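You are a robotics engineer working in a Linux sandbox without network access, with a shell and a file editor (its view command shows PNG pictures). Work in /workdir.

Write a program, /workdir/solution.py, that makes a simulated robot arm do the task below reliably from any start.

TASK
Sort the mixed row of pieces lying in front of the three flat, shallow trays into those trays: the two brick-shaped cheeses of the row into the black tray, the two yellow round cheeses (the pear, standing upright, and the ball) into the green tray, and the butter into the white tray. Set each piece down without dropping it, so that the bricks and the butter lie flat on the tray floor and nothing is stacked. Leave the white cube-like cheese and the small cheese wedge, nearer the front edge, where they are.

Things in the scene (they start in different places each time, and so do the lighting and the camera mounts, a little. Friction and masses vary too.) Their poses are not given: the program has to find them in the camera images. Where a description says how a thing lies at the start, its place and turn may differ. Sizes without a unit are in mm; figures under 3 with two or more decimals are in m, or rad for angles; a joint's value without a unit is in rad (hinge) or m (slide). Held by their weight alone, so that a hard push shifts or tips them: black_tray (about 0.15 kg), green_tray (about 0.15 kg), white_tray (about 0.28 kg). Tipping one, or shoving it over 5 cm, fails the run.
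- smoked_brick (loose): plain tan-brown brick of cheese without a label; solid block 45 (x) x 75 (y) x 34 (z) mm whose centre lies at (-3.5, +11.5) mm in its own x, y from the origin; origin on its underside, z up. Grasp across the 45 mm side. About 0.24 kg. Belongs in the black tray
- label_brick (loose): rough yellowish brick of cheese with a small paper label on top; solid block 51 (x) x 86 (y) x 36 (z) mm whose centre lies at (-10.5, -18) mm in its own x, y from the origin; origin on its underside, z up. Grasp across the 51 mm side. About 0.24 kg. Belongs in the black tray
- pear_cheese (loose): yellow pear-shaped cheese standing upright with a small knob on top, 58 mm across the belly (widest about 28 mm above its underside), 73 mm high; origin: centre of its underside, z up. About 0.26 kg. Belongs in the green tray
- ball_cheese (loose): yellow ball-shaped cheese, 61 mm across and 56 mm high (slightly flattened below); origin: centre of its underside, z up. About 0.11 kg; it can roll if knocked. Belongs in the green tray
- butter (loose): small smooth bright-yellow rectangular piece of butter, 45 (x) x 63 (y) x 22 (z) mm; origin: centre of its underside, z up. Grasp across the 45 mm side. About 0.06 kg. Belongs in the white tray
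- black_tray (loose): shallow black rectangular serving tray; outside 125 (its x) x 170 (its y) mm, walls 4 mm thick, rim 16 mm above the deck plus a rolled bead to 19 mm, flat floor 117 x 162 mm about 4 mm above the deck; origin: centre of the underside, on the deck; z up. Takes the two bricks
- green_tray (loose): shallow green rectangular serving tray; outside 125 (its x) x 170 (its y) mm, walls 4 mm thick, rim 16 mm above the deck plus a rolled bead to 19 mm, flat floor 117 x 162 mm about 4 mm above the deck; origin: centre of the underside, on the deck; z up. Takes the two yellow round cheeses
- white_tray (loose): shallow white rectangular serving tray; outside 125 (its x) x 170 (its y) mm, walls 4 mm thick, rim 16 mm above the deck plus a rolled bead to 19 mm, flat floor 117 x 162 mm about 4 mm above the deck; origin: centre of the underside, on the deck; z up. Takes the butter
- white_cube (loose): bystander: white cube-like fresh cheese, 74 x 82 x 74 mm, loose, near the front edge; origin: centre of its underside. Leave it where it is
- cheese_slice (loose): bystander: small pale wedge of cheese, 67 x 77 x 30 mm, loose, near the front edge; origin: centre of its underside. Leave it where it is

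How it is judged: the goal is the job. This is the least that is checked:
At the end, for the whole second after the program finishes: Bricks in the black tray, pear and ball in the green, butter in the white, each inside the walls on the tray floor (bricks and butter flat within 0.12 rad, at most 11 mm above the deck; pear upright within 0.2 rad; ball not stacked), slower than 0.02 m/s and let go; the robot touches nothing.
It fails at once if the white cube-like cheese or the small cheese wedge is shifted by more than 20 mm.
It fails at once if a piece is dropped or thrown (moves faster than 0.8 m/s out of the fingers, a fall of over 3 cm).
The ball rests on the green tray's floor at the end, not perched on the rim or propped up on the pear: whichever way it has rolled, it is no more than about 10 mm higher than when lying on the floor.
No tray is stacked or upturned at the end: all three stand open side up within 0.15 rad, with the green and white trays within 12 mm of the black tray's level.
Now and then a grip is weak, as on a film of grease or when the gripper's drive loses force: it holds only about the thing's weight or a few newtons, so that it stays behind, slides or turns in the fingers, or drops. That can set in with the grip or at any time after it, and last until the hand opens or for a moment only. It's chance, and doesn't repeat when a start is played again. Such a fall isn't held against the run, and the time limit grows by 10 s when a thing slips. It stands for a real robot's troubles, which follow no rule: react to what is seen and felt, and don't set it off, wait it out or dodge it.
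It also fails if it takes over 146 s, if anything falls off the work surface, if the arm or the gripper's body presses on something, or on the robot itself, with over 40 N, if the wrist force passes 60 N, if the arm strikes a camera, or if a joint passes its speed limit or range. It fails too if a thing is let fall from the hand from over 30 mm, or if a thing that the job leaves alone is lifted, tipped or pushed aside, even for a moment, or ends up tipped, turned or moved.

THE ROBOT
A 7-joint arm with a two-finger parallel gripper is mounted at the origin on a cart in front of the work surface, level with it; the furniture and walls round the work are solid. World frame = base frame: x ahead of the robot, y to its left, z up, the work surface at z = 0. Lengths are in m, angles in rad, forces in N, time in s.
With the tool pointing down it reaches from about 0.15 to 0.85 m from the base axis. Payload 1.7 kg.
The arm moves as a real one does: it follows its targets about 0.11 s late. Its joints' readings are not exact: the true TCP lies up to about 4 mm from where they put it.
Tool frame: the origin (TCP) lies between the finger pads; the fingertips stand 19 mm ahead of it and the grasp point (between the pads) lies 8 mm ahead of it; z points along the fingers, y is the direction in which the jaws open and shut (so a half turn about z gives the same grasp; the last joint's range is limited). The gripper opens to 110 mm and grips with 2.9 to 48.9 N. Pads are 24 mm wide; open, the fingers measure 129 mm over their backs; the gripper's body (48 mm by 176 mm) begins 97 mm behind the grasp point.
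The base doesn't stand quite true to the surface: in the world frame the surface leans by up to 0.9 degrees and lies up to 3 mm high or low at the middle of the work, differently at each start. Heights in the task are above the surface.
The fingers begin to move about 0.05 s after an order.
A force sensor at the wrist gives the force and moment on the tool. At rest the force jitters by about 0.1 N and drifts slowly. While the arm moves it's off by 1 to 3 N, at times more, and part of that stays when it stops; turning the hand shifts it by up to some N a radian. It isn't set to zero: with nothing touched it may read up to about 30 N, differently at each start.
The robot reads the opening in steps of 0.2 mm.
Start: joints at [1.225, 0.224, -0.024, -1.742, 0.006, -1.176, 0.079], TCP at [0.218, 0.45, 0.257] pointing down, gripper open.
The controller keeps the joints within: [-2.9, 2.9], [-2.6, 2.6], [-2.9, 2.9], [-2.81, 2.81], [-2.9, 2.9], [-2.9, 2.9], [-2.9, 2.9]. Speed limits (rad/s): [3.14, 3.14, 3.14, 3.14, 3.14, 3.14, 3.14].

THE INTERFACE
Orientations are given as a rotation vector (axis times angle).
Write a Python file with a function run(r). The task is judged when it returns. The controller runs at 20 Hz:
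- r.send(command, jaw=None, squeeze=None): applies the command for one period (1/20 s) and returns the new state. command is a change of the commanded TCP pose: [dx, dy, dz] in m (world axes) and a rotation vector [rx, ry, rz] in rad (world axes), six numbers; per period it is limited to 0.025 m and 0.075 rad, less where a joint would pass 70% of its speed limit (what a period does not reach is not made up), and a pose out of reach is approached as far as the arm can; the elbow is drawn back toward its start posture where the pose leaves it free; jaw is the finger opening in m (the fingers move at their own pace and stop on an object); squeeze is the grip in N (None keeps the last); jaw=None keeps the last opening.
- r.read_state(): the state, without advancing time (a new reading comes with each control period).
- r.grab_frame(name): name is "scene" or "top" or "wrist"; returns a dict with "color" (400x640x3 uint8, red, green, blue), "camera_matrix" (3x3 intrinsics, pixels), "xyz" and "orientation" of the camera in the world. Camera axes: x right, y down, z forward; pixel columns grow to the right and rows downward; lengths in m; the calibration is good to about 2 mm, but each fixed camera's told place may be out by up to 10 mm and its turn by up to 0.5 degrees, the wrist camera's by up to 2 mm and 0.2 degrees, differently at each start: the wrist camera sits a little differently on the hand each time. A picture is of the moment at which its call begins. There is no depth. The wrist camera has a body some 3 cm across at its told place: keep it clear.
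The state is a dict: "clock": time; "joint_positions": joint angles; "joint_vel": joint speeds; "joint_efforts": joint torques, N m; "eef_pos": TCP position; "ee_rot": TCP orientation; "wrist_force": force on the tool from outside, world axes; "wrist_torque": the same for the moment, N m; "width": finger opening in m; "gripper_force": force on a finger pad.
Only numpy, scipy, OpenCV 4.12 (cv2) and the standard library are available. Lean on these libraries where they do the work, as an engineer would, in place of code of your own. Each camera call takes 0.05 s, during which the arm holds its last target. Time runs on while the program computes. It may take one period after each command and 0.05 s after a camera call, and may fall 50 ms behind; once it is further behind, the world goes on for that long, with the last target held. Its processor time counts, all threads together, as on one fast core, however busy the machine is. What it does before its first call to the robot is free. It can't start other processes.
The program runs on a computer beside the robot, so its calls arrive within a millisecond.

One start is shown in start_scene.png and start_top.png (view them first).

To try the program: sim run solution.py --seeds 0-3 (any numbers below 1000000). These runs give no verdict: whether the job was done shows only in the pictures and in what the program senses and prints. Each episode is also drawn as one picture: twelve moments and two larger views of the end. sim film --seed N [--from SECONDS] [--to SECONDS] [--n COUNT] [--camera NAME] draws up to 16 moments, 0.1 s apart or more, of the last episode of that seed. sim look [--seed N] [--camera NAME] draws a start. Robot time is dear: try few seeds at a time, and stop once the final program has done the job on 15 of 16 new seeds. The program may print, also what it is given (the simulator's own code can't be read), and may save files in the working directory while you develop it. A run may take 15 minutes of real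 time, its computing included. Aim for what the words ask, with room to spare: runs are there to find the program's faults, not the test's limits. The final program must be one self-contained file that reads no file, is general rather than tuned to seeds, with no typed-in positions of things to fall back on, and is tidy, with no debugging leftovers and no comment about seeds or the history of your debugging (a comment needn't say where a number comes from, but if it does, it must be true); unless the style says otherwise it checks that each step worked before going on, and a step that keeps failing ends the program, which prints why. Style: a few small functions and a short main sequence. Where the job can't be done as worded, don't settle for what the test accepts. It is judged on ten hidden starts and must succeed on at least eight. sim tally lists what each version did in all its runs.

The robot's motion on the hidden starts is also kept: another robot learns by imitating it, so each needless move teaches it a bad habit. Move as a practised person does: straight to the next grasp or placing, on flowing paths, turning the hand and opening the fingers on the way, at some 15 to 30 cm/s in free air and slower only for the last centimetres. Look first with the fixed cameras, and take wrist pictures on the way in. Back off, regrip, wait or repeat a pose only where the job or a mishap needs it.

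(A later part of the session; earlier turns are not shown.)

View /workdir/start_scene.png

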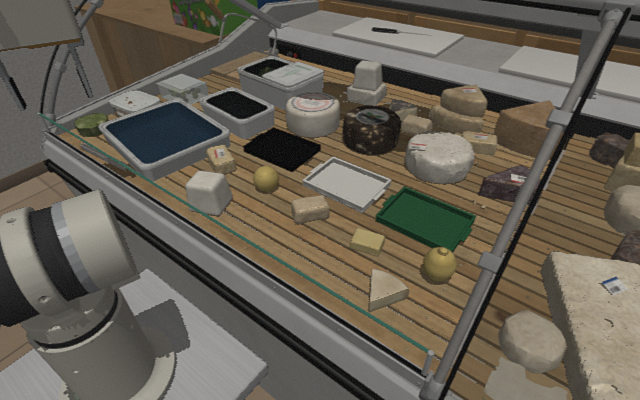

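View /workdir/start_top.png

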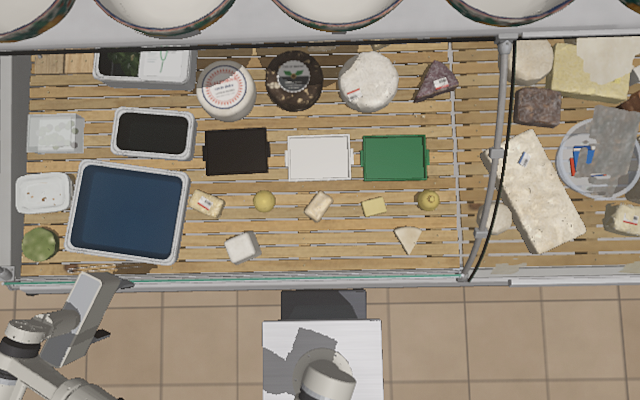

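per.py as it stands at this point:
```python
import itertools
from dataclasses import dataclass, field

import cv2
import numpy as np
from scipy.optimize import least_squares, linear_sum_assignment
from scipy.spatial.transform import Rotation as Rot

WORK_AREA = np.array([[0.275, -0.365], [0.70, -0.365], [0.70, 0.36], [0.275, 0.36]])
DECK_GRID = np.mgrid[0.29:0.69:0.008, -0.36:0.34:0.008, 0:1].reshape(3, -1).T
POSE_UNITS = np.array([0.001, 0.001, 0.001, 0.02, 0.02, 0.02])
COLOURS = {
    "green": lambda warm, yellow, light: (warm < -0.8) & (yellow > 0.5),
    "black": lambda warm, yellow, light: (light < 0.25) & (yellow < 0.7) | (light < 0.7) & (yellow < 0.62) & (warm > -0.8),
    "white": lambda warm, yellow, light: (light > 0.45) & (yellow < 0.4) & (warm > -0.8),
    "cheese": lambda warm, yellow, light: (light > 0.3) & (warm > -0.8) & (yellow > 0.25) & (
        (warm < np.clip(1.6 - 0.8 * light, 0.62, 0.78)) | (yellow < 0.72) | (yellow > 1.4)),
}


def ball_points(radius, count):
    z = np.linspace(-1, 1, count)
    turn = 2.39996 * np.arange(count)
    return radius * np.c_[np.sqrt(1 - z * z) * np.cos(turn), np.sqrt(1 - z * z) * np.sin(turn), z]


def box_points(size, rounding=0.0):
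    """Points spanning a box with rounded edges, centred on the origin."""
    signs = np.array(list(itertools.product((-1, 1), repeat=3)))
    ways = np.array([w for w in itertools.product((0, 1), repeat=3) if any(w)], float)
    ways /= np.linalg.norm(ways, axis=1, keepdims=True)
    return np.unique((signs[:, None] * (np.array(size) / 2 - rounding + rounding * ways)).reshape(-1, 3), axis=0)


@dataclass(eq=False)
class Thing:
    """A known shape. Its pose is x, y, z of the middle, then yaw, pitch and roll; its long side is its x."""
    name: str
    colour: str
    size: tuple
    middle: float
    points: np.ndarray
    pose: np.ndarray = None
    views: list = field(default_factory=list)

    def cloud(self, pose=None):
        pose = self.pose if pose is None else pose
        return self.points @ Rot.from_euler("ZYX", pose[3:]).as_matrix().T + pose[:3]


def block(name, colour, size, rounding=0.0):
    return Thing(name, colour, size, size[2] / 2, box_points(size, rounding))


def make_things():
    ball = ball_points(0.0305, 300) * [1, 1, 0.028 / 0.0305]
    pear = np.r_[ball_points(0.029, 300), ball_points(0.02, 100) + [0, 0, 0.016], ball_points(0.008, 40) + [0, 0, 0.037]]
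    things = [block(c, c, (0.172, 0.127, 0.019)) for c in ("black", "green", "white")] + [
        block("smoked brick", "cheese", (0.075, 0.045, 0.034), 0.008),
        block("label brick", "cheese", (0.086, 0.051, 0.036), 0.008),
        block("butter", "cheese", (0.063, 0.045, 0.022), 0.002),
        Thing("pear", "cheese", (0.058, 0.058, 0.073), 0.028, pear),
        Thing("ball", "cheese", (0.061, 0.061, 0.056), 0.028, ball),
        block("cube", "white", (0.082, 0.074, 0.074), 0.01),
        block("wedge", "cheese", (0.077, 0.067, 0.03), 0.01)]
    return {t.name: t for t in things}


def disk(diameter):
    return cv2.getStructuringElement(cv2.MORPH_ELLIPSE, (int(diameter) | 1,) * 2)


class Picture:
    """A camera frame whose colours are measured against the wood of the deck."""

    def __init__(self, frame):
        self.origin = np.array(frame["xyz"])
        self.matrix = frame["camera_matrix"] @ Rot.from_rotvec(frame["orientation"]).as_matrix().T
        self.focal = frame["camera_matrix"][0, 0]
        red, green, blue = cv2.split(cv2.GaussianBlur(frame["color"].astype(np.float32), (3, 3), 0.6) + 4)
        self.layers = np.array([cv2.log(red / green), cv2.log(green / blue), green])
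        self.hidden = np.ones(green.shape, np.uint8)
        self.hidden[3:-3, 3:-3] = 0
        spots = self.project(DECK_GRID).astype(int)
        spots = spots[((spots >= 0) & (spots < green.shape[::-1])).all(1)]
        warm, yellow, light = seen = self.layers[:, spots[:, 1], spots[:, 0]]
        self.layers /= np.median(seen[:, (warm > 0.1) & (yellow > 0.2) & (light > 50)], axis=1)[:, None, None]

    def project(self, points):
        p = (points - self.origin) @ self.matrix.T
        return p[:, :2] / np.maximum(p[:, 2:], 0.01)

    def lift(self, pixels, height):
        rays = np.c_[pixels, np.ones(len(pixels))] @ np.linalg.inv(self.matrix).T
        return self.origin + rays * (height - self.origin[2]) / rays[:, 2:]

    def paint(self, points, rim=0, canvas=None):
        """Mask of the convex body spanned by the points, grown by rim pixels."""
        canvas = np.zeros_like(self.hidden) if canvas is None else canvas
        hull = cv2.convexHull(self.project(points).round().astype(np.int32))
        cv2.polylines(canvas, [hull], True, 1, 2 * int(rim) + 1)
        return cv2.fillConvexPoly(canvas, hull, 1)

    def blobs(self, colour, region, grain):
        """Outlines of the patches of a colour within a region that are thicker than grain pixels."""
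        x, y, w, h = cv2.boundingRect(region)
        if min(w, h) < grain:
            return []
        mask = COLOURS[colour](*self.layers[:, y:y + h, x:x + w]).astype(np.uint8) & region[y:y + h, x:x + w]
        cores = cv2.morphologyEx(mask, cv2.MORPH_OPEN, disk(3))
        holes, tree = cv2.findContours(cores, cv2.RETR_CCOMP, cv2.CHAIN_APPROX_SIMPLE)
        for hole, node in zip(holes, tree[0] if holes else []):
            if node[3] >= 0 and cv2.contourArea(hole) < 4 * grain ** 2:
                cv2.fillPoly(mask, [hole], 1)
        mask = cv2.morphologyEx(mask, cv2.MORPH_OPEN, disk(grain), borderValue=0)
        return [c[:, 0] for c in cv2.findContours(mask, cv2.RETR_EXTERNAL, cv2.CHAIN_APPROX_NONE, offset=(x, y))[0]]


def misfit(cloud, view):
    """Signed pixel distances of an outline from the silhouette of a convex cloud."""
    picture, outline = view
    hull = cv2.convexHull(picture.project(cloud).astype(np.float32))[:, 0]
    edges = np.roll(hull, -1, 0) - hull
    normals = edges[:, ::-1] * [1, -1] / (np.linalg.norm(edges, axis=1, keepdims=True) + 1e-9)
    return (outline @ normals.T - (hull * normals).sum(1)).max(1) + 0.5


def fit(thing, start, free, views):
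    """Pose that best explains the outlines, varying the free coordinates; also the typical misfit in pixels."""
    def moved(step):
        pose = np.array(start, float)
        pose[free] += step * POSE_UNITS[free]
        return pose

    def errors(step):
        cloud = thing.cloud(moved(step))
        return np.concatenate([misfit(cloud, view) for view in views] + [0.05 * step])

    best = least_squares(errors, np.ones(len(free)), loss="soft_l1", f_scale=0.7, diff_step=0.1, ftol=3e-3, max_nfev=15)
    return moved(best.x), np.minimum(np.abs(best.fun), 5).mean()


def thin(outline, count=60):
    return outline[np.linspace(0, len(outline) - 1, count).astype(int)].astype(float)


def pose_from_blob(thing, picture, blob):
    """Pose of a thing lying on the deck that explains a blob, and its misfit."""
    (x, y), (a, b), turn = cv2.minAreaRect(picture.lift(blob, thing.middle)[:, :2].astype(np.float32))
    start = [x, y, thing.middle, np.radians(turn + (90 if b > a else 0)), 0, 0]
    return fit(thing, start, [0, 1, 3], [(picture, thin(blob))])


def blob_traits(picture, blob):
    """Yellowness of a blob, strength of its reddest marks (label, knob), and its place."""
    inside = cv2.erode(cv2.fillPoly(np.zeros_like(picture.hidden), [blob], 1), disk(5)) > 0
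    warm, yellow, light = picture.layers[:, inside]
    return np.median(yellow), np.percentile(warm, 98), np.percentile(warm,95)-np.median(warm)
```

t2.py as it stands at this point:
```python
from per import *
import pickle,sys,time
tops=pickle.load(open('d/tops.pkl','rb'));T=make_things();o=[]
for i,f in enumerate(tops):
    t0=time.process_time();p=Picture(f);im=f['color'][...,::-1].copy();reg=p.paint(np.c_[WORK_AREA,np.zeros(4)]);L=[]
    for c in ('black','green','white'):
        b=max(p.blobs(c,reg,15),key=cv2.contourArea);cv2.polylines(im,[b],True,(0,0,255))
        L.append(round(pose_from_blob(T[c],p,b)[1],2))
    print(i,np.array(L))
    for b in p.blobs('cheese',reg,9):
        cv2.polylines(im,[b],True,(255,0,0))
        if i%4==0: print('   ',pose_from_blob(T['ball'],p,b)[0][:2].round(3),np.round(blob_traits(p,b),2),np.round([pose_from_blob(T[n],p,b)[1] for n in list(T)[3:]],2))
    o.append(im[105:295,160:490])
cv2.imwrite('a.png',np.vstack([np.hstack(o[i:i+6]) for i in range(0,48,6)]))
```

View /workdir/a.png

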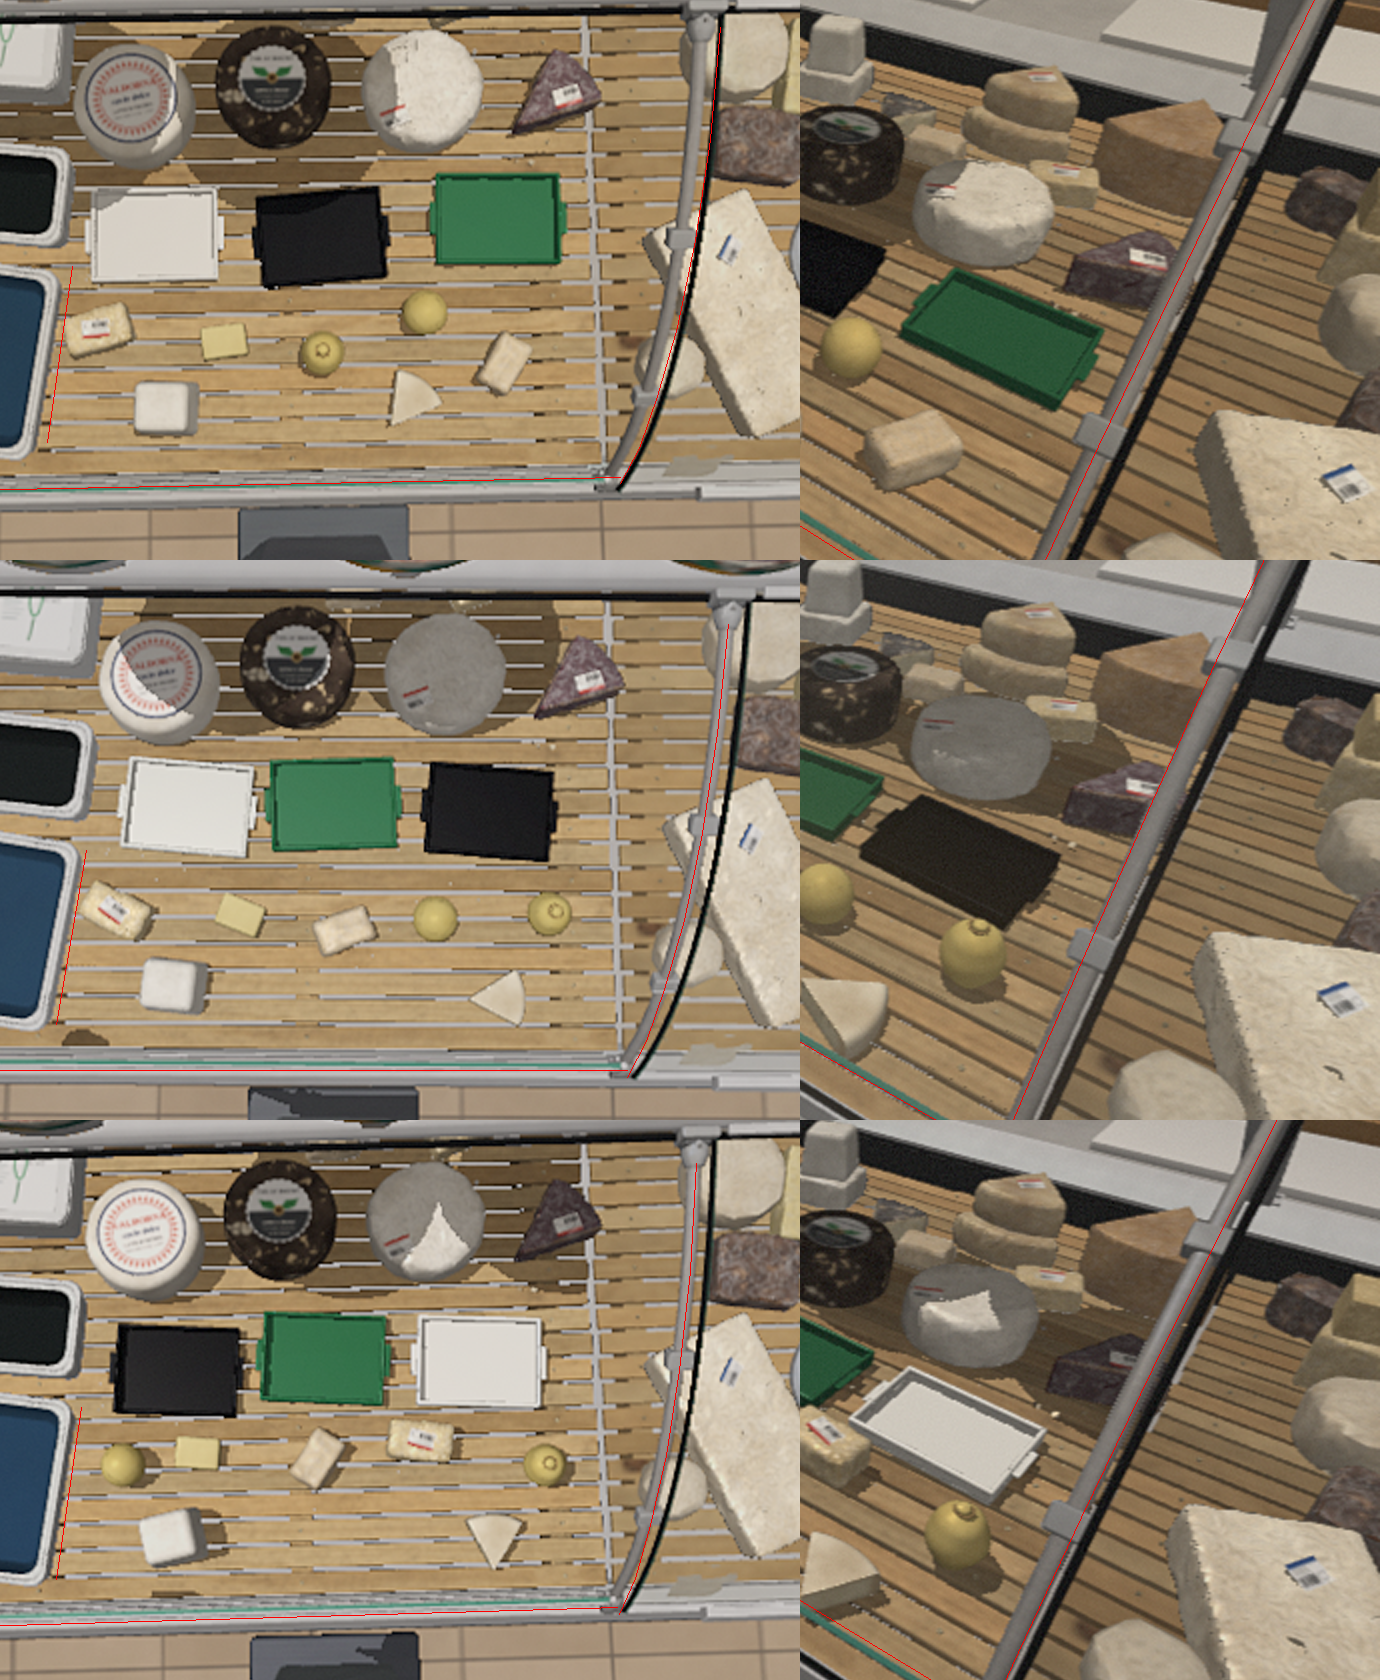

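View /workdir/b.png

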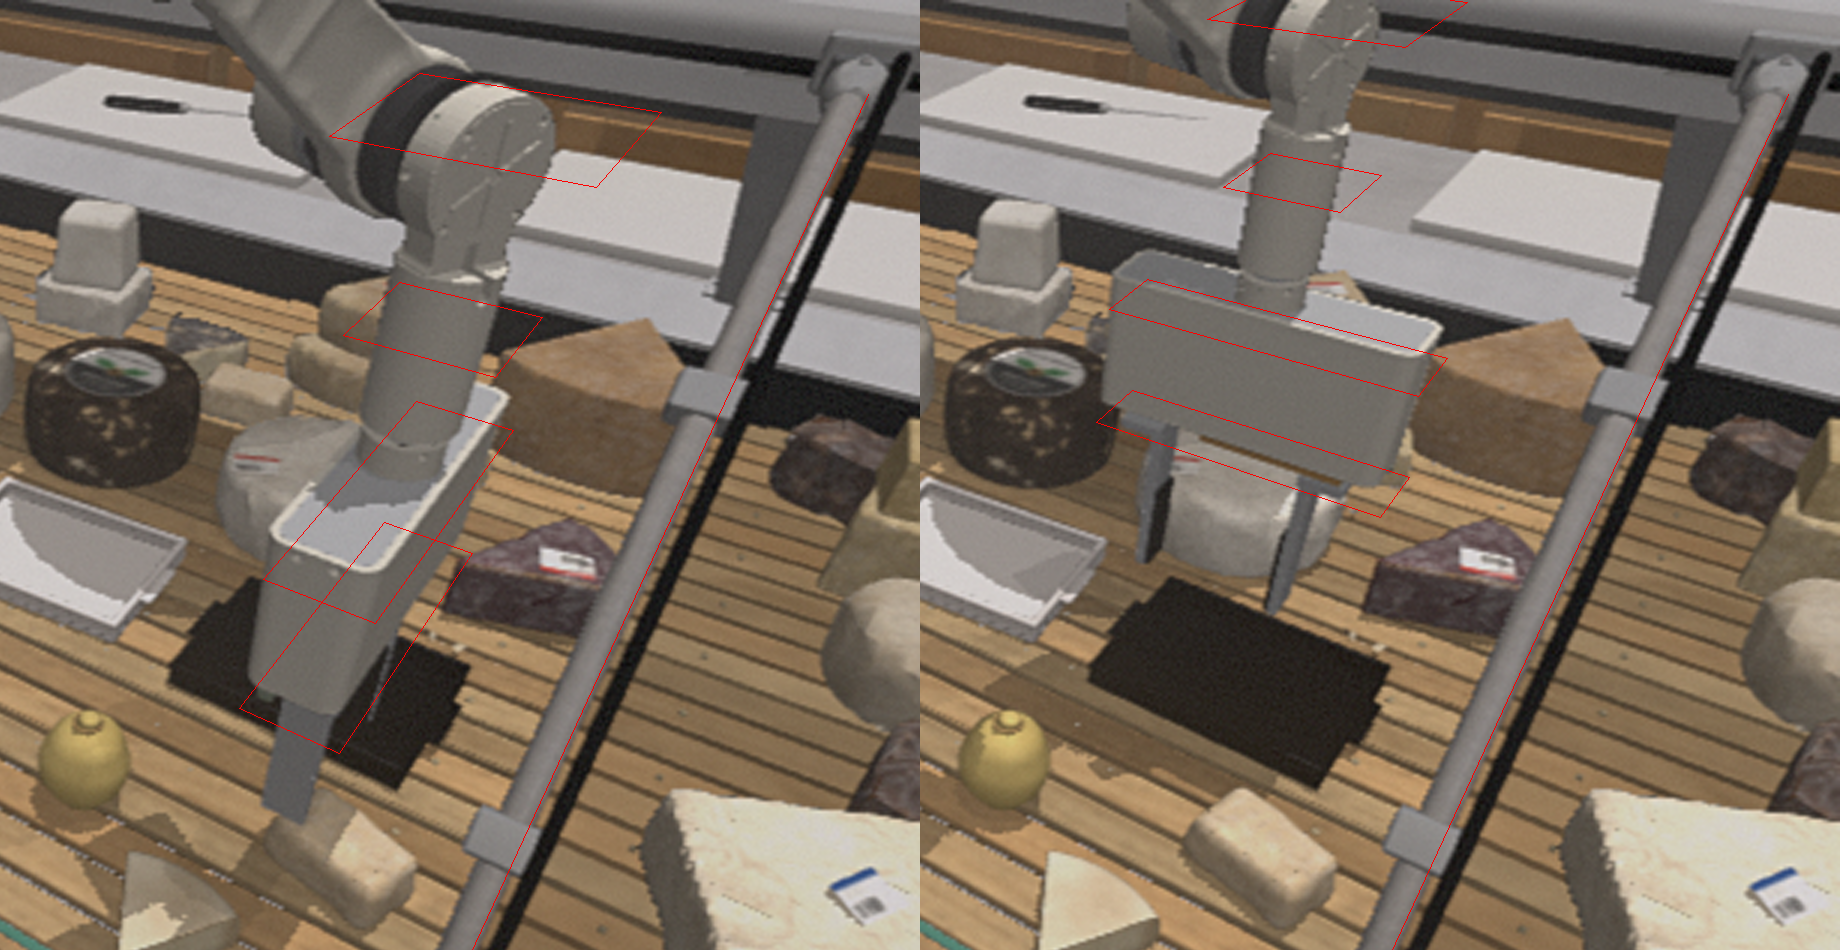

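```bash
cd /workdir; cat > solution.py <<'E'
"""Sort a row of cheeses into three trays.

The top camera finds everything; wrist pictures taken on the move refine it by fitting the known
shapes to their outlines. A hand pose is (x, y, z, yaw, lean) of the grasp point: yaw is the heading
of the camera side of the hand, lean a turn about the jaw axis.
"""
import itertools
from dataclasses import dataclass, field

import cv2
import numpy as np
from scipy.optimize import least_squares, linear_sum_assignment
from scipy.spatial.transform import Rotation as Rot

PERIOD = 0.05
SPEED, CREEP, TURN_RATE = 0.27, 0.035, 1.2
SQUEEZE = 25.0
GRASP_AHEAD, FINGER = 0.008, 0.0095
TRAY_FLOOR, TRAY_INSIDE = 0.004, np.array([0.162, 0.117])
VIEW_HEIGHT, HEADROOM, SAFE_GAP, RELEASE_GAP = 0.095, 0.024, 0.005, 0.004
TRIES = 4

WORK_AREA = np.array([[0.28, -0.365, 0], [0.70, -0.365, 0], [0.70, 0.36, 0], [0.28, 0.36, 0]])
DECK_GRID = np.mgrid[0.29:0.69:0.008, -0.36:0.34:0.008, 0:1].reshape(3, -1).T
# Fixed furniture to keep the hand away from: a line and a berth around it.
FURNITURE = [
    ([[0.25, -0.379, 0.02], [0.30, -0.379, 0.105], [0.364, -0.379, 0.18], [0.44, -0.379, 0.255],
      [0.526, -0.379, 0.318], [0.62, -0.379, 0.37], [0.72, -0.379, 0.41]], 0.02),     # curved post
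    ([[0.72, -0.38, 0.41], [0.72, 0, 0.41], [0.72, 0.4, 0.41]], 0.025),               # upper shelf
    ([[0.263, -0.36, 0.08], [0.263, 0, 0.08], [0.263, 0.4, 0.08]], 0.01),             # glass lip
    ([[0.72, -0.2, 0.10], [0.72, 0.05, 0.10], [0.72, 0.3, 0.10]], 0.01),              # display behind the trays
    ([[0.32, 0.38, 0.055], [0.55, 0.347, 0.055], [0.70, 0.347, 0.055]], 0.004)]       # tubs on the left
# Centres and half sizes of the gripper's body, the camera, the neck and the wrist, from the grasp point.
HAND_BOXES = [[0, 0, 0.129, 0.024, 0.088, 0.049], [0.056, 0.009, 0.168, 0.033, 0.017, 0.017],
              [0, 0, 0.24, 0.023, 0.023, 0.065], [0, 0, 0.34, 0.045, 0.045, 0.04]]
# Colour tests on log(red / green), log(green / blue) and brightness, each 1 for the deck's wood.
COLOURS = {
    "green": lambda warm, yellow, light: ((warm < -0.8) | (warm < 0.1) & (light < 1)) & (yellow > 0.55),
    "black": lambda warm, yellow, light: (light < 0.65) & (yellow < 0.78) & ((warm > -0.8) | (light < 0.2)),
    "white": lambda warm, yellow, light: (light > 0.45) & (yellow < 0.42) & (warm > -0.8),
    "not wood": lambda warm, yellow, light: (
        (warm < np.clip(1.6 - 0.8 * light, 0.62, 0.78)) | (warm > 1.5) | (yellow < 0.74) | (yellow > 1.28)),
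    "cheese": lambda warm, yellow, light: (
        COLOURS["not wood"](warm, yellow, light) & ~COLOURS["green"](warm, yellow, light)
        & (light > 0.35) & (yellow > 0.22)),
}


class Mishap(Exception):
    """A step did not work."""


# ---------------------------------------------------------------- shapes

@dataclass(eq=False)
class Thing:
    """A known convex shape, long side along its x. Its pose is x, y, z of its middle, yaw, pitch, roll."""
    name: str
    size: np.ndarray
    middle: float               # height of the middle above the underside
    points: np.ndarray          # hull points about the middle
    colour: str = "cheese"
    yellow: float = 0.5         # usual yellowness, as in COLOURS
    tray: str = None            # where it belongs
    is_round: bool = False
    pose: np.ndarray = None
    views: list = field(default_factory=list)

    def cloud(self, pose=None, points=None):
        pose = self.pose if pose is None else pose
        return (self.points if points is None else points) @ rotation(*pose[3:]).T + pose[:3]

    def edge(self):
        """Points on the parts that a hand coming from above could meet."""
        if self.is_round:
            return self.cloud()[::2]
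        corners = np.array([[1, 1, 1], [1, -1, 1], [-1, -1, 1], [-1, 1, 1], [1, 1, 1]]) * self.size / 2
        rings = [corners, corners - np.sign(corners) * [0.005, 0.005, 0]]
        return self.cloud(points=np.vstack([along(ring, 24) for ring in rings]))


def rotation(yaw, pitch=0.0, roll=0.0):
    return Rot.from_euler("ZYX", [yaw, pitch, roll]).as_matrix()


def along(line, count):
    return np.linspace(line[:-1], line[1:], count).reshape(-1, 3)


def sphere(radius, count, height=0.0):
    z, turn = np.linspace(-1, 1, count), 2.39996 * np.arange(count)
    return radius * np.c_[np.sqrt(1 - z * z) * np.cos(turn), np.sqrt(1 - z * z) * np.sin(turn), z] + [0, 0, height]


def box(half, rounding=0.0):
    signs = np.array(list(itertools.product((-1, 1), repeat=3)))
    ways = np.array(list(itertools.product((0.0, 1.0), repeat=3)))[1:]
    ways /= np.linalg.norm(ways, axis=1, keepdims=True)
    return np.unique((signs[:, None] * (np.array(half) - rounding + rounding * ways)).reshape(-1, 3), axis=0)


def known_things():
    def block(name, size, rounding, **traits):
        return Thing(name, np.array(size), size[2] / 2, box(np.array(size) / 2, rounding), **traits)

    def ball(name, size, points):
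        return Thing(name, np.array(size), 0.028, points, yellow=1.5, tray="green tray", is_round=True)

    things = [block(c + " tray", (0.172, 0.127, 0.019), 0, colour=c) for c in ("black", "green", "white")] + [
        block("smoked brick", (0.075, 0.045, 0.034), 0.008, tray="black tray", yellow=0.45),
        block("label brick", (0.086, 0.051, 0.036), 0.008, tray="black tray", yellow=0.55),
        block("butter", (0.063, 0.045, 0.022), 0.002, tray="white tray", yellow=0.95),
        ball("pear", (0.058, 0.058, 0.073), np.r_[sphere(0.029, 300), sphere(0.021, 100, 0.014), sphere(0.007, 40, 0.038)]),
        ball("ball", (0.061, 0.061, 0.056), sphere(0.0305, 300) * [1, 1, 0.92]),
        block("cube", (0.082, 0.074, 0.074), 0.01, yellow=0.1),
        block("wedge", (0.077, 0.067, 0.03), 0.02, yellow=0.4)]
    return {thing.name: thing for thing in things}


# ---------------------------------------------------------------- seeing

def disk(diameter):
    return cv2.getStructuringElement(cv2.MORPH_ELLIPSE, (int(diameter) | 1,) * 2)


class Picture:
    """A camera frame, with its colours measured against the wood of the deck."""

    def __init__(self, frame):
        self.origin = np.array(frame["xyz"])
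        self.matrix = frame["camera_matrix"] @ Rot.from_rotvec(frame["orientation"]).as_matrix().T
        self.focal = frame["camera_matrix"][0, 0]
        red, green, blue = cv2.split(cv2.GaussianBlur(frame["color"].astype(np.float32), (3, 3), 0.6) + 4)
        self.layers = np.array([cv2.log(red / green), cv2.log(green / blue), green])
        self.hidden = np.pad(np.zeros(np.subtract(green.shape, 8), np.uint8), 4, constant_values=1)
        spots = self.project(DECK_GRID).astype(int)
        spots = spots[((spots >= 0) & (spots < green.shape[::-1])).all(1)]
        warm, yellow, light = seen = self.layers[:, spots[:, 1], spots[:, 0]]
        wood = seen[:, (warm > 0.1) & (yellow > 0.2) & (light > 50)]
        if not wood.size:
            raise Mishap("the deck is not in the picture")
        self.layers /= np.median(wood, axis=1)[:, None, None]

    def project(self, points):
        p = (points - self.origin) @ self.matrix.T
        return p[:, :2] / np.maximum(p[:, 2:], 0.01)

    def lift(self, pixels, height):
        rays = np.c_[pixels, np.ones(len(pixels))] @ np.linalg.inv(self.matrix).T
        return self.origin + rays * (height - self.origin[2]) / rays[:, 2:]

    def pixels(self, length, place):
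        return length * self.focal / np.linalg.norm(place[:3] - self.origin)

    def paint(self, clouds, rim=0):
        """Mask of the convex bodies spanned by the clouds, grown by rim pixels."""
        canvas = np.zeros_like(self.hidden)
        for cloud in clouds:
            hull = cv2.convexHull(self.project(cloud).round().astype(np.int32))
            cv2.fillConvexPoly(cv2.polylines(canvas, [hull], True, 1, 2 * int(rim) + 1), hull, 1)
        return canvas

    def blobs(self, colour, region, grain):
        """Outlines of the patches of a colour in a region that are thicker than grain pixels, largest first."""
        x, y, w, h = cv2.boundingRect(region)
        if min(w, h) < grain:
            return []
        mask = COLOURS[colour](*self.layers[:, y:y + h, x:x + w]).astype(np.uint8) & region[y:y + h, x:x + w]
        cores = cv2.morphologyEx(mask, cv2.MORPH_OPEN, disk(max(3, grain / 4)))
        loops, tree = cv2.findContours(cores, cv2.RETR_CCOMP, cv2.CHAIN_APPROX_SIMPLE)
        cv2.fillPoly(mask, [c for i, c in enumerate(loops) if tree[0, i, 3] >= 0 and cv2.contourArea(c) < 4 * grain ** 2], 1)
        mask = cv2.morphologyEx(mask, cv2.MORPH_OPEN, disk(grain), borderValue=0)
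        loops = cv2.findContours(mask, cv2.RETR_EXTERNAL, cv2.CHAIN_APPROX_NONE, offset=(x, y))[0]
        return [c[:, 0] for c in sorted(loops, key=cv2.contourArea, reverse=True)]

    def traits(self, blob):
        """A blob's yellowness, and the strength of thin reddish marks on it such as the pear's knob."""
        inside = cv2.erode(cv2.fillPoly(np.zeros_like(self.hidden), [blob], 1), disk(5)) > 0
        marks = cv2.morphologyEx(self.layers[0], cv2.MORPH_TOPHAT, disk(5))
        return np.median(self.layers[1][inside]), np.percentile(marks[inside], 95)


def misfit(cloud, picture, outline):
    """Signed pixel distances of an outline from the silhouette of a convex cloud."""
    flat = picture.project(cloud)
    hull = flat[cv2.convexHull(flat.astype(np.float32), returnPoints=False)[:, 0]]
    edges = np.roll(hull, -1, 0) - hull
    normals = edges[:, ::-1] * [1, -1] / (np.linalg.norm(edges, axis=1, keepdims=True) + 1e-9)
    return (outline @ normals.T - (hull * normals).sum(1)).max(1) + 0.5


def fit(thing, start, free, views):
    """The pose that best explains (picture, outline) views, varying the free coordinates; and its misfit."""
    units = np.diag([0.01, 0.01, 0.01, 0.2, 0.2, 0.2])[free]
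    views = [(picture, outline[::len(outline) // 60 + 1]) for picture, outline in views]

    def errors(step):
        cloud = thing.cloud(start + step @ units)
        return np.concatenate([misfit(cloud, *view) for view in views] + [step])

    best = least_squares(errors, np.zeros(len(free)), loss="soft_l1", f_scale=0.5, ftol=2e-3, max_nfev=14)
    return start + best.x @ units, np.minimum(np.abs(best.fun), 5).mean()


def rough_pose(picture, blob, height):
    (x, y), (a, b), turn = cv2.minAreaRect(picture.lift(blob, height)[:, :2].astype(np.float32))
    return np.array([x, y, height, np.radians(turn + (90 if b > a else 0)), 0, 0])


def survey(picture, things):
    """Find the trays, the pieces and the bystanders in the top camera's picture."""
    area = picture.paint([WORK_AREA])
    trays = [t for t in things.values() if t.colour != "cheese"]
    loose = [t for t in things.values() if t.colour == "cheese"]
    for tray in trays:
        blobs = picture.blobs(tray.colour, area, 11)
        if not blobs:
            raise Mishap(f"the {tray.name} is not to be seen")
        tray.pose = fit(tray, rough_pose(picture, blobs[0], tray.middle), [0, 1, 3], [(picture, blobs[0])])[0]
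    area[picture.paint([t.cloud() for t in trays], 1) > 0] = 0
    blobs = picture.blobs("not wood", area, 9)[:len(loose) + 3]
    if len(blobs) < len(loose):
        raise Mishap("some of the cheeses are not to be seen")
    poses, cost = np.zeros((len(loose), len(blobs), 6)), np.zeros((len(loose), len(blobs)))
    for j, blob in enumerate(blobs):
        yellow, marks = picture.traits(blob)
        for i, thing in enumerate(loose):
            pose = poses[i, j] = rough_pose(picture, blob, thing.middle)
            cost[i, j] = np.abs(misfit(thing.cloud(pose), picture, blob)).mean() + 3 * abs(yellow - thing.yellow)
            cost[i, j] += {"pear": -5, "ball": 5}.get(thing.name, 0) * min(marks, 0.3)
            cost[i, j] += 0 if thing.tray else 20 * pose[0]      # bystanders stand nearer the front
    for i, j in zip(*linear_sum_assignment(cost)):
        loose[i].pose = fit(loose[i], poses[i, j], [0, 1, 3], [(picture, blobs[j])])[0]


def trace(picture, thing, things, reach):
    """The unhidden part of a thing's outline, sought within reach of where it is thought to be."""
    region = picture.paint([thing.cloud()], picture.pixels(reach, thing.pose))
    others = [t.cloud() for t in things.values() if t is not thing and t.colour == "cheese"]
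    region[(picture.paint(others, 2) | picture.hidden) > 0] = 0
    blobs = picture.blobs(thing.colour, region, picture.pixels(0.014, thing.pose))
    if not blobs:
        return None
    outline = blobs[0][cv2.erode(region, disk(7))[blobs[0][:, 1], blobs[0][:, 0]] > 0]
    return outline if len(outline) > picture.pixels(1.3 * thing.size[:2].sum() / (1 + thing.size[0] * 4), thing.pose) else None


def refine(picture, thing, things):
    """Improve a resting thing's pose from a wrist picture; tell whether it was seen where expected."""
    outline = trace(picture, thing, things, 0.012 if thing.views else 0.025)
    if outline is None:
        return False
    views = thing.views[-2:] + [(picture, outline)]
    pose, error = fit(thing, thing.pose, [0, 1, 2] if thing.is_round else [0, 1, 2, 3], views)
    print("   refine", thing.name, len(views), len(outline), (pose[:3] * 1000).round(1), round(pose[3], 3), round(error, 2), "deck", round(1000 * (pose[2] - thing.middle), 1))  #DEV
    if error > 2:
        return False
    if not thing.views:         # the top camera's error is shared by all that only it has seen
        for other in things.values():
            if other is not thing and not other.views:
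                other.pose[:2] += pose[:2] - thing.pose[:2]
    thing.pose, thing.views = pose, views
    return True


# ---------------------------------------------------------------- planning

def wrap(angle, period=2 * np.pi):
    return (angle + period / 2) % period - period / 2


def finger_boxes(opening):
    return [[0, side * (opening + FINGER) / 2, 0.035, 0.012, FINGER / 2, 0.046] for side in (-1, 1)]


FIXED_POINTS = np.vstack([np.c_[p, np.full(len(p), berth)] for p, berth in
                          ((along(np.array(line), 60 // (len(line) - 1)), berth) for line, berth in FURNITURE)])


def obstacles(things, but):
    """Points (x, y, z, berth) on the furniture and on all things but one."""
    points = np.vstack([t.edge() for t in things.values() if t is not but])
    return np.r_[FIXED_POINTS, np.c_[points, np.zeros(len(points))]]


def intrusion(pose, opening, points):
    """How much nearer than SAFE_GAP the hand at a pose comes to the points."""
    points = points[np.linalg.norm(points[:, :2] - pose[:2], axis=1) < 0.14 + 0.4 * abs(pose[4])]
    boxes = np.array(HAND_BOXES + finger_boxes(opening))
    outside = np.abs(((points[:, :3] - pose[:3]) @ rotation(*pose[3:]))[:, None] - boxes[:, :3]) - boxes[:, 3:]
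    gaps = np.linalg.norm(np.maximum(outside, 0), axis=2) + np.minimum(outside.max(2), 0) - points[:, 3:]
    return SAFE_GAP - gaps.min(initial=SAFE_GAP)


def cheapest(options, points):
    """Of (cost, pose, opening, ...) options, the best once crowding is counted; its cost includes that."""
    best = None
    for cost, pose, opening, *rest in sorted(options, key=lambda option: option[0]):
        if best and cost >= best[0]:
            break
        if abs(pose[3] - np.arctan2(pose[1], pose[0])) < 2.6:        # the last joint's range
            cost += 700 * max(intrusion(pose + [0, 0, up, 0, 0], opening, points) for up in (0, 0.025, 0.05))
            if not best or cost < best[0]:
                best = (cost, pose, opening, *rest)
    if not best:
        raise Mishap("the hand cannot turn that far")
    return best


def plan_grasp(piece, things, hand):
    """Cost, hand pose, opening and expected width of the best grasp on a piece."""
    if piece.is_round:
        sides = [(hand[3] + turn, piece.size[1], 0) for turn in np.arange(-3, 3.01, 0.2)]
    else:
        sides = [(wrap(piece.pose[3] + k * np.pi / 2), piece.size[1 - k % 2], 5 * (k % 2)) for k in range(4)]
    depth = -0.002 if piece.is_round else max(0.003, 0.018 - piece.middle)
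    options = []
    for (yaw, width, cost), lean, (gap, higher, extra) in itertools.product(
            sides, (0, 0.2, -0.2, 0.35, -0.35), ((0.011, 0, 0), (0.006, 0, 0.8), (0.007, 0.35 * piece.size[2], 3))):
        pose = np.r_[piece.pose[:2], piece.pose[2] + depth + higher + 0.008 * abs(lean), yaw, lean]
        cost += extra + 6 * abs(lean) + 0.5 * abs(yaw - hand[3]) + 0.2 * abs(yaw - 0.5)
        options.append((cost, pose, min(width + 2 * gap, 0.11), width))
    return cheapest(options, obstacles(things, piece))


def in_tray_frame(piece, tray):
    return (piece.cloud() - tray.pose[:3]) @ rotation(tray.pose[3])


def slot(piece, things):
    """Where in its tray a piece's middle should go, in the tray's frame."""
    tray = things[piece.tray]
    height = TRAY_FLOOR - tray.middle + piece.middle
    mate = next((t for t in things.values() if t is not piece and t.tray == piece.tray), None)
    if not mate:
        return np.array([0, 0, height])
    own, other = (in_tray_frame(t, tray).mean(0) for t in (piece, mate))
    side = -np.sign(other[0]) if (abs(other[:2]) < TRAY_INSIDE / 2).all() else np.sign(own[0] - other[0])
    return np.array([side * (0.039 if piece.is_round else 0.059 - piece.size[1] / 2), 0, height])


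def plan_place(piece, things, hand, width):
    """The hand pose that sets the held piece upright in its slot."""
    tray = things[piece.tray]
    spot = tray.cloud(points=slot(piece, things))
    held = (piece.pose[:3] - hand[:3]) @ rotation(*hand[3:])
    up = rotation(*piece.pose[3:])[:, 2] @ rotation(hand[3])
    lean = hand[4] - np.arctan2(up[0], up[2])
    if "brick" in piece.name:       # bricks lie across the tray
        yaws = [wrap(hand[3] - piece.pose[3] + tray.pose[3] + turn) for turn in (np.pi / 2, -np.pi / 2)]
    else:
        yaws = hand[3] + np.arange(-3, 3.01, 0.2)
    options = [(abs(yaw - hand[3]), np.r_[spot - rotation(yaw, lean) @ held, yaw, lean], width + 2 * RELEASE_GAP) for yaw in yaws]
    return cheapest(options, obstacles(things, piece))[1]


def steps_along(corners, last_stretch):
    """Per-period moves along the corners, rounded off and with a slow last stretch."""
    corners = corners[:-1] + [corners[-1] + [0, 0, last_stretch, 0, 0], corners[-1]]
    steps = []
    for i, leg in enumerate(np.diff(corners, axis=0)):
        speed = CREEP if i == len(corners) - 2 else SPEED if leg[:2].any() else 0.75 * SPEED
        count = int(np.ceil(max(np.linalg.norm(leg[:3]) / speed, np.linalg.norm(leg[3:]) / TURN_RATE) / PERIOD))
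        steps += [leg / count] * count if count else []
    window = np.hanning(12)[1:-1] / np.hanning(12).sum()
    return np.array([np.convolve(axis, window) for axis in np.transpose(steps)]).T


def route(start, goal, points, hang, least_height=0.0, last_stretch=0.006):
    """Moves up, over whatever is in the way and down; hang is how far the load reaches below the grasp point."""
    line = np.linspace(start[:2], goal[:2], 20)
    low = points[points[:, 2] < 0.095]
    near = np.linalg.norm(low[:, None, :2] - line, axis=2).min(1) < 0.068
    height = max(low[near, 2].max(initial=0) + HEADROOM + hang, least_height, goal[2] + 0.03)
    rise, arrive = np.r_[start[:2], max(start[2], height), start[3:]], np.r_[goal[:2], height, goal[3:]]
    choices = []
    for swerve in (0, 0.03, 0.06, 0.09):        # to the left, away from the post
        via = [(rise + arrive) / 2 + [0, swerve, 0, 0, 0]] if swerve else []
        steps = steps_along([start, rise] + via + [arrive, goal], last_stretch)
        worst = max(intrusion(pose, 0.08, FIXED_POINTS) for pose in (start + steps.cumsum(0))[::3])
        choices.append((worst + 0.02 * swerve, steps))
        if worst == 0:
            break
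    print("   route h", round(height, 3), [round(c[0], 4) for c in choices], len(steps))  #DEV
    return min(choices, key=lambda choice: choice[0])[1]


def best_order(pieces, things, start):
    """The order of the pieces with the least empty travel."""
    ends = {p: things[p.tray].cloud(points=slot(p, things))[:2] for p in pieces}
    return list(min(itertools.permutations(pieces), key=lambda order: sum(
        np.linalg.norm(p.pose[:2] - last) for p, last in zip(order, [start[:2]] + [ends[q] for q in order]))))


# ---------------------------------------------------------------- moving

class Arm:
    """The robot, commanded in hand poses."""

    def __init__(self, robot):
        self.robot, self.state = robot, robot.read_state()
        self.pose = self.measured()
        self.forces = [self.state["wrist_force"]]
        self.grip_width = None

    def measured(self):
        turn = Rot.from_rotvec(self.state["ee_rot"]) * Rot.from_euler("x", np.pi)
        return np.r_[self.state["eef_pos"] - turn.apply([0, 0, GRASP_AHEAD]), turn.as_euler("ZYX")[:2]]

    def step(self, move=np.zeros(5), jaw=None):
        before, after = rotation(*self.pose[3:]), rotation(*(self.pose + move)[3:])
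        command = np.r_[move[:3] + GRASP_AHEAD * (after - before)[:, 2], Rot.from_matrix(after @ before.T).as_rotvec()]
        self.state = self.robot.send(command, jaw=jaw, squeeze=SQUEEZE)
        self.pose = self.pose + move
        self.forces = self.forces[-19:] + [self.state["wrist_force"]]

    def push(self):
        """Change of the wrist force against the last second."""
        return self.forces[-1] - np.median(self.forces, axis=0)

    def holding(self):
        return self.state["width"] > self.grip_width - 0.012

    def follow(self, steps, looks=(), look=None, jaw=None):
        """Make the moves. With each distance in looks left to go, look() may return a new goal to blend in.
        The fingers go to jaw once the hand has left its start. Returns False if stopped by a contact."""
        steps, looks, start = np.array(steps), list(looks), self.pose
        while len(steps):
            if looks and np.linalg.norm(steps[:, :3], axis=1).sum() < looks[0]:
                looks = [d for d in looks if d < np.linalg.norm(steps[:, :3], axis=1).sum() - 0.02]
                change = look() - self.pose - steps.sum(0)
                blend = np.hanning(int(8 + 20 * np.abs(change[3:]).max()))[1:-1]
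                steps = np.pad(steps, ((0, max(0, len(blend) - len(steps))), (0, 0)))
                steps[:len(blend)] += np.outer(blend / blend.sum(), change)
            self.step(steps[0], jaw if np.linalg.norm(self.pose[:3] - start[:3]) > 0.04 else None)
            slow, steps = np.abs(steps[0, :3]).max() < 1.5 * CREEP * PERIOD, steps[1:]
            if self.grip_width and not self.holding():
                self.brake(steps)
                raise Mishap("it slipped out of the fingers")
            landing = slow and len(steps) and (steps[:, 2] <= 1e-9).all()
            if self.push()[2] > (3.5 if landing else 10) or np.linalg.norm(self.push()) > 14:
                self.step(np.r_[np.clip(self.measured()[:3] - self.pose[:3], -0.014, 0.014), 0, 0])
                return False
        return True

    def brake(self, steps):
        for move, share in zip(steps, (0.75, 0.5, 0.25)):
            self.step(move * share)

    def set_jaw(self, opening):
        """Move the fingers and wait until they rest."""
        widths = []
        while len(widths) < 4 or (np.ptp(widths[-2:]) > 0.0005 and len(widths) < 30):
            self.step(jaw=opening)
            widths.append(self.state["width"])
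        return widths[-1]

    def picture(self):
        """A wrist picture in which the hand is marked as hiding the scene."""
        hand = self.measured()
        picture = Picture(self.robot.grab_frame("wrist"))
        boxes = np.array(finger_boxes(self.state["width"]) + [[0, 0, 0.088, 0.024, 0.13, 0.01]])
        picture.hidden |= picture.paint([(box(b[3:]) + b[:3]) @ rotation(*hand[3:]).T + hand[:3] for b in boxes], 5)
        return picture


# ---------------------------------------------------------------- the job

def pick(arm, piece, things, last):
    """Go to a piece, looking on the way in, and grip it."""
    _, goal, opening, width = plan_grasp(piece, things, arm.pose)
    print("  grasp", goal.round(3), opening, round(_, 2))  #DEV
    offset = goal[:4] - piece.pose[:4]

    def look():
        picture = arm.picture()
        refine(picture, piece, things)
        refine(picture, things[piece.tray], things)
        return np.r_[piece.pose[:4] + offset, goal[4]]

    steps = route(arm.pose, goal, obstacles(things, None), 0.011, VIEW_HEIGHT)
    arrived = arm.follow(steps, (0.19, 0.125, 0.075), look, opening)
    if not arrived:
        if arm.pose[2] > piece.pose[2] + offset[2] + 0.005:
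            raise Mishap("the hand met something on the way to it")
        arm.step(np.array([0, 0, 0.003, 0, 0]))
    gripped = arm.set_jaw(0.0)
    print("  gripped", gripped, arrived, arm.state["gripper_force"], arm.state["clock"])  #DEV
    if abs(gripped - width) > 0.007:
        raise Mishap(f"the fingers closed to {gripped * 1000:.0f} mm, not {width * 1000:.0f} mm")
    arm.grip_width = gripped
    hand = arm.measured()
    jaws = rotation(hand[3])[:, 1]
    piece.pose[:3] -= jaws * (jaws @ (piece.pose[:3] - hand[:3]))
    piece.pose[3] = hand[3] if piece.is_round else hand[3] + round((piece.pose[3] - hand[3]) / (np.pi / 2)) * np.pi / 2


def place(arm, piece, things):
    """Carry the held piece to its slot, lower it until it touches and let go."""
    tray, hand = things[piece.tray], arm.measured()
    held = (piece.pose[:3] - hand[:3]) @ rotation(*hand[3:])
    turn = rotation(*hand[3:]).T @ rotation(*piece.pose[3:])
    goal = plan_place(piece, things, hand, arm.grip_width) - [0, 0, 0.008, 0, 0]
    offset = goal[:4] - tray.pose[:4]
    print("  place", goal.round(3))  #DEV

    def follow_hand():
        hand = arm.measured()
        piece.pose = np.r_[hand[:3] + rotation(*hand[3:]) @ held, Rot.from_matrix(rotation(*hand[3:]) @ turn).as_euler("ZYX")]

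    def look():
        follow_hand()
        picture = arm.picture()
        refine(picture, tray, things)
        outline = trace(picture, piece, things, 0.015)  #DEV
        if outline is not None: p, e = fit(piece, piece.pose, [0, 1, 2] if piece.is_round else [0, 1, 2, 4], [(picture, outline)]); print("   inhand", ((p - piece.pose)[:3] @ rotation(arm.pose[3]) * 1000).round(1), (p - piece.pose)[4].round(2), round(e, 2))  #DEV
        return np.r_[tray.pose[:4] + offset, goal[4]]

    steps = route(arm.pose, goal, obstacles(things, piece), hand[2] - piece.cloud()[:, 2].min(), last_stretch=0.016)
    touched = not arm.follow(steps, (0.13, 0.07), look)
    print("  touched", touched, "above expected", round(1000 * (arm.pose[2] - tray.pose[2] - offset[2] - 0.008), 1), arm.state["clock"])  #DEV
    width, arm.grip_width = arm.grip_width, None
    arm.set_jaw(width + 2 * RELEASE_GAP)
    follow_hand()
    piece.views = []


def run(r):
    cv2.setNumThreads(1)
    things = known_things()
    arm = Arm(r)
    survey(Picture(r.grab_frame("top")), things)
    for piece in best_order([t for t in things.values() if t.tray], things, arm.pose):
        print(piece.name, piece.pose.round(3), arm.state["clock"])  #DEV
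        pick(arm, piece, things, None)
        place(arm, piece, things)
    arm.follow(steps_along([arm.pose, arm.pose + [0, 0, 0.09, 0, 0]], 0))
E
cat > t2.py <<'E'
from solution import *
import pickle,sys,time
cv2.setNumThreads(1)
tops=pickle.load(open('d/tops.pkl','rb'));o=[];ts=[]
col={'pear':(0,0,255),'ball':(0,255,0),'butter':(0,255,255),'smoked brick':(255,0,0),'label brick':(255,0,255),'cube':(0,0,0),'wedge':(255,255,255)}
for i,f in enumerate(tops):
    T=known_things();t0=time.process_time();p=Picture(f);im=f['color'][...,::-1].copy();survey(p,T);ts.append(time.process_time()-t0)
    for t in T.values(): cv2.polylines(im,[cv2.convexHull((p.project(t.cloud())*16).astype('i'))],True,col.get(t.name,(255,255,0)),shift=4)
    o.append(im[105:295,160:490])
    for t in T.values():
        if t.tray:
            c,g,op,w=plan_grasp(t,T,np.array([.5,0,.1,.8,0]))
            if c>1.6: print(i,t.name,round(c,1),g.round(3),op,w)
print(np.mean(ts))
cv2.imwrite('a.png',np.vstack([np.hstack(o[i:i+6]) for i in range(0,48,6)]))
E
python3 t2.py
```

View /workdir/a.png

```text
Traceback (most recent call last):
  File "/workdir/t2.py", line 7, in <module>
    T=known_things();t0=time.process_time();p=Picture(f);im=f['color'][...,::-1].copy();survey(p,T);ts.append(time.process_time()-t0)
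                                                                                        ~~~~~~^^^^^
  File "/workdir/solution.py", line 223, in survey
    raise Mishap("some of the cheeses are not to be seen")
solution.Mishap: some of the cheeses are not to be seen
```

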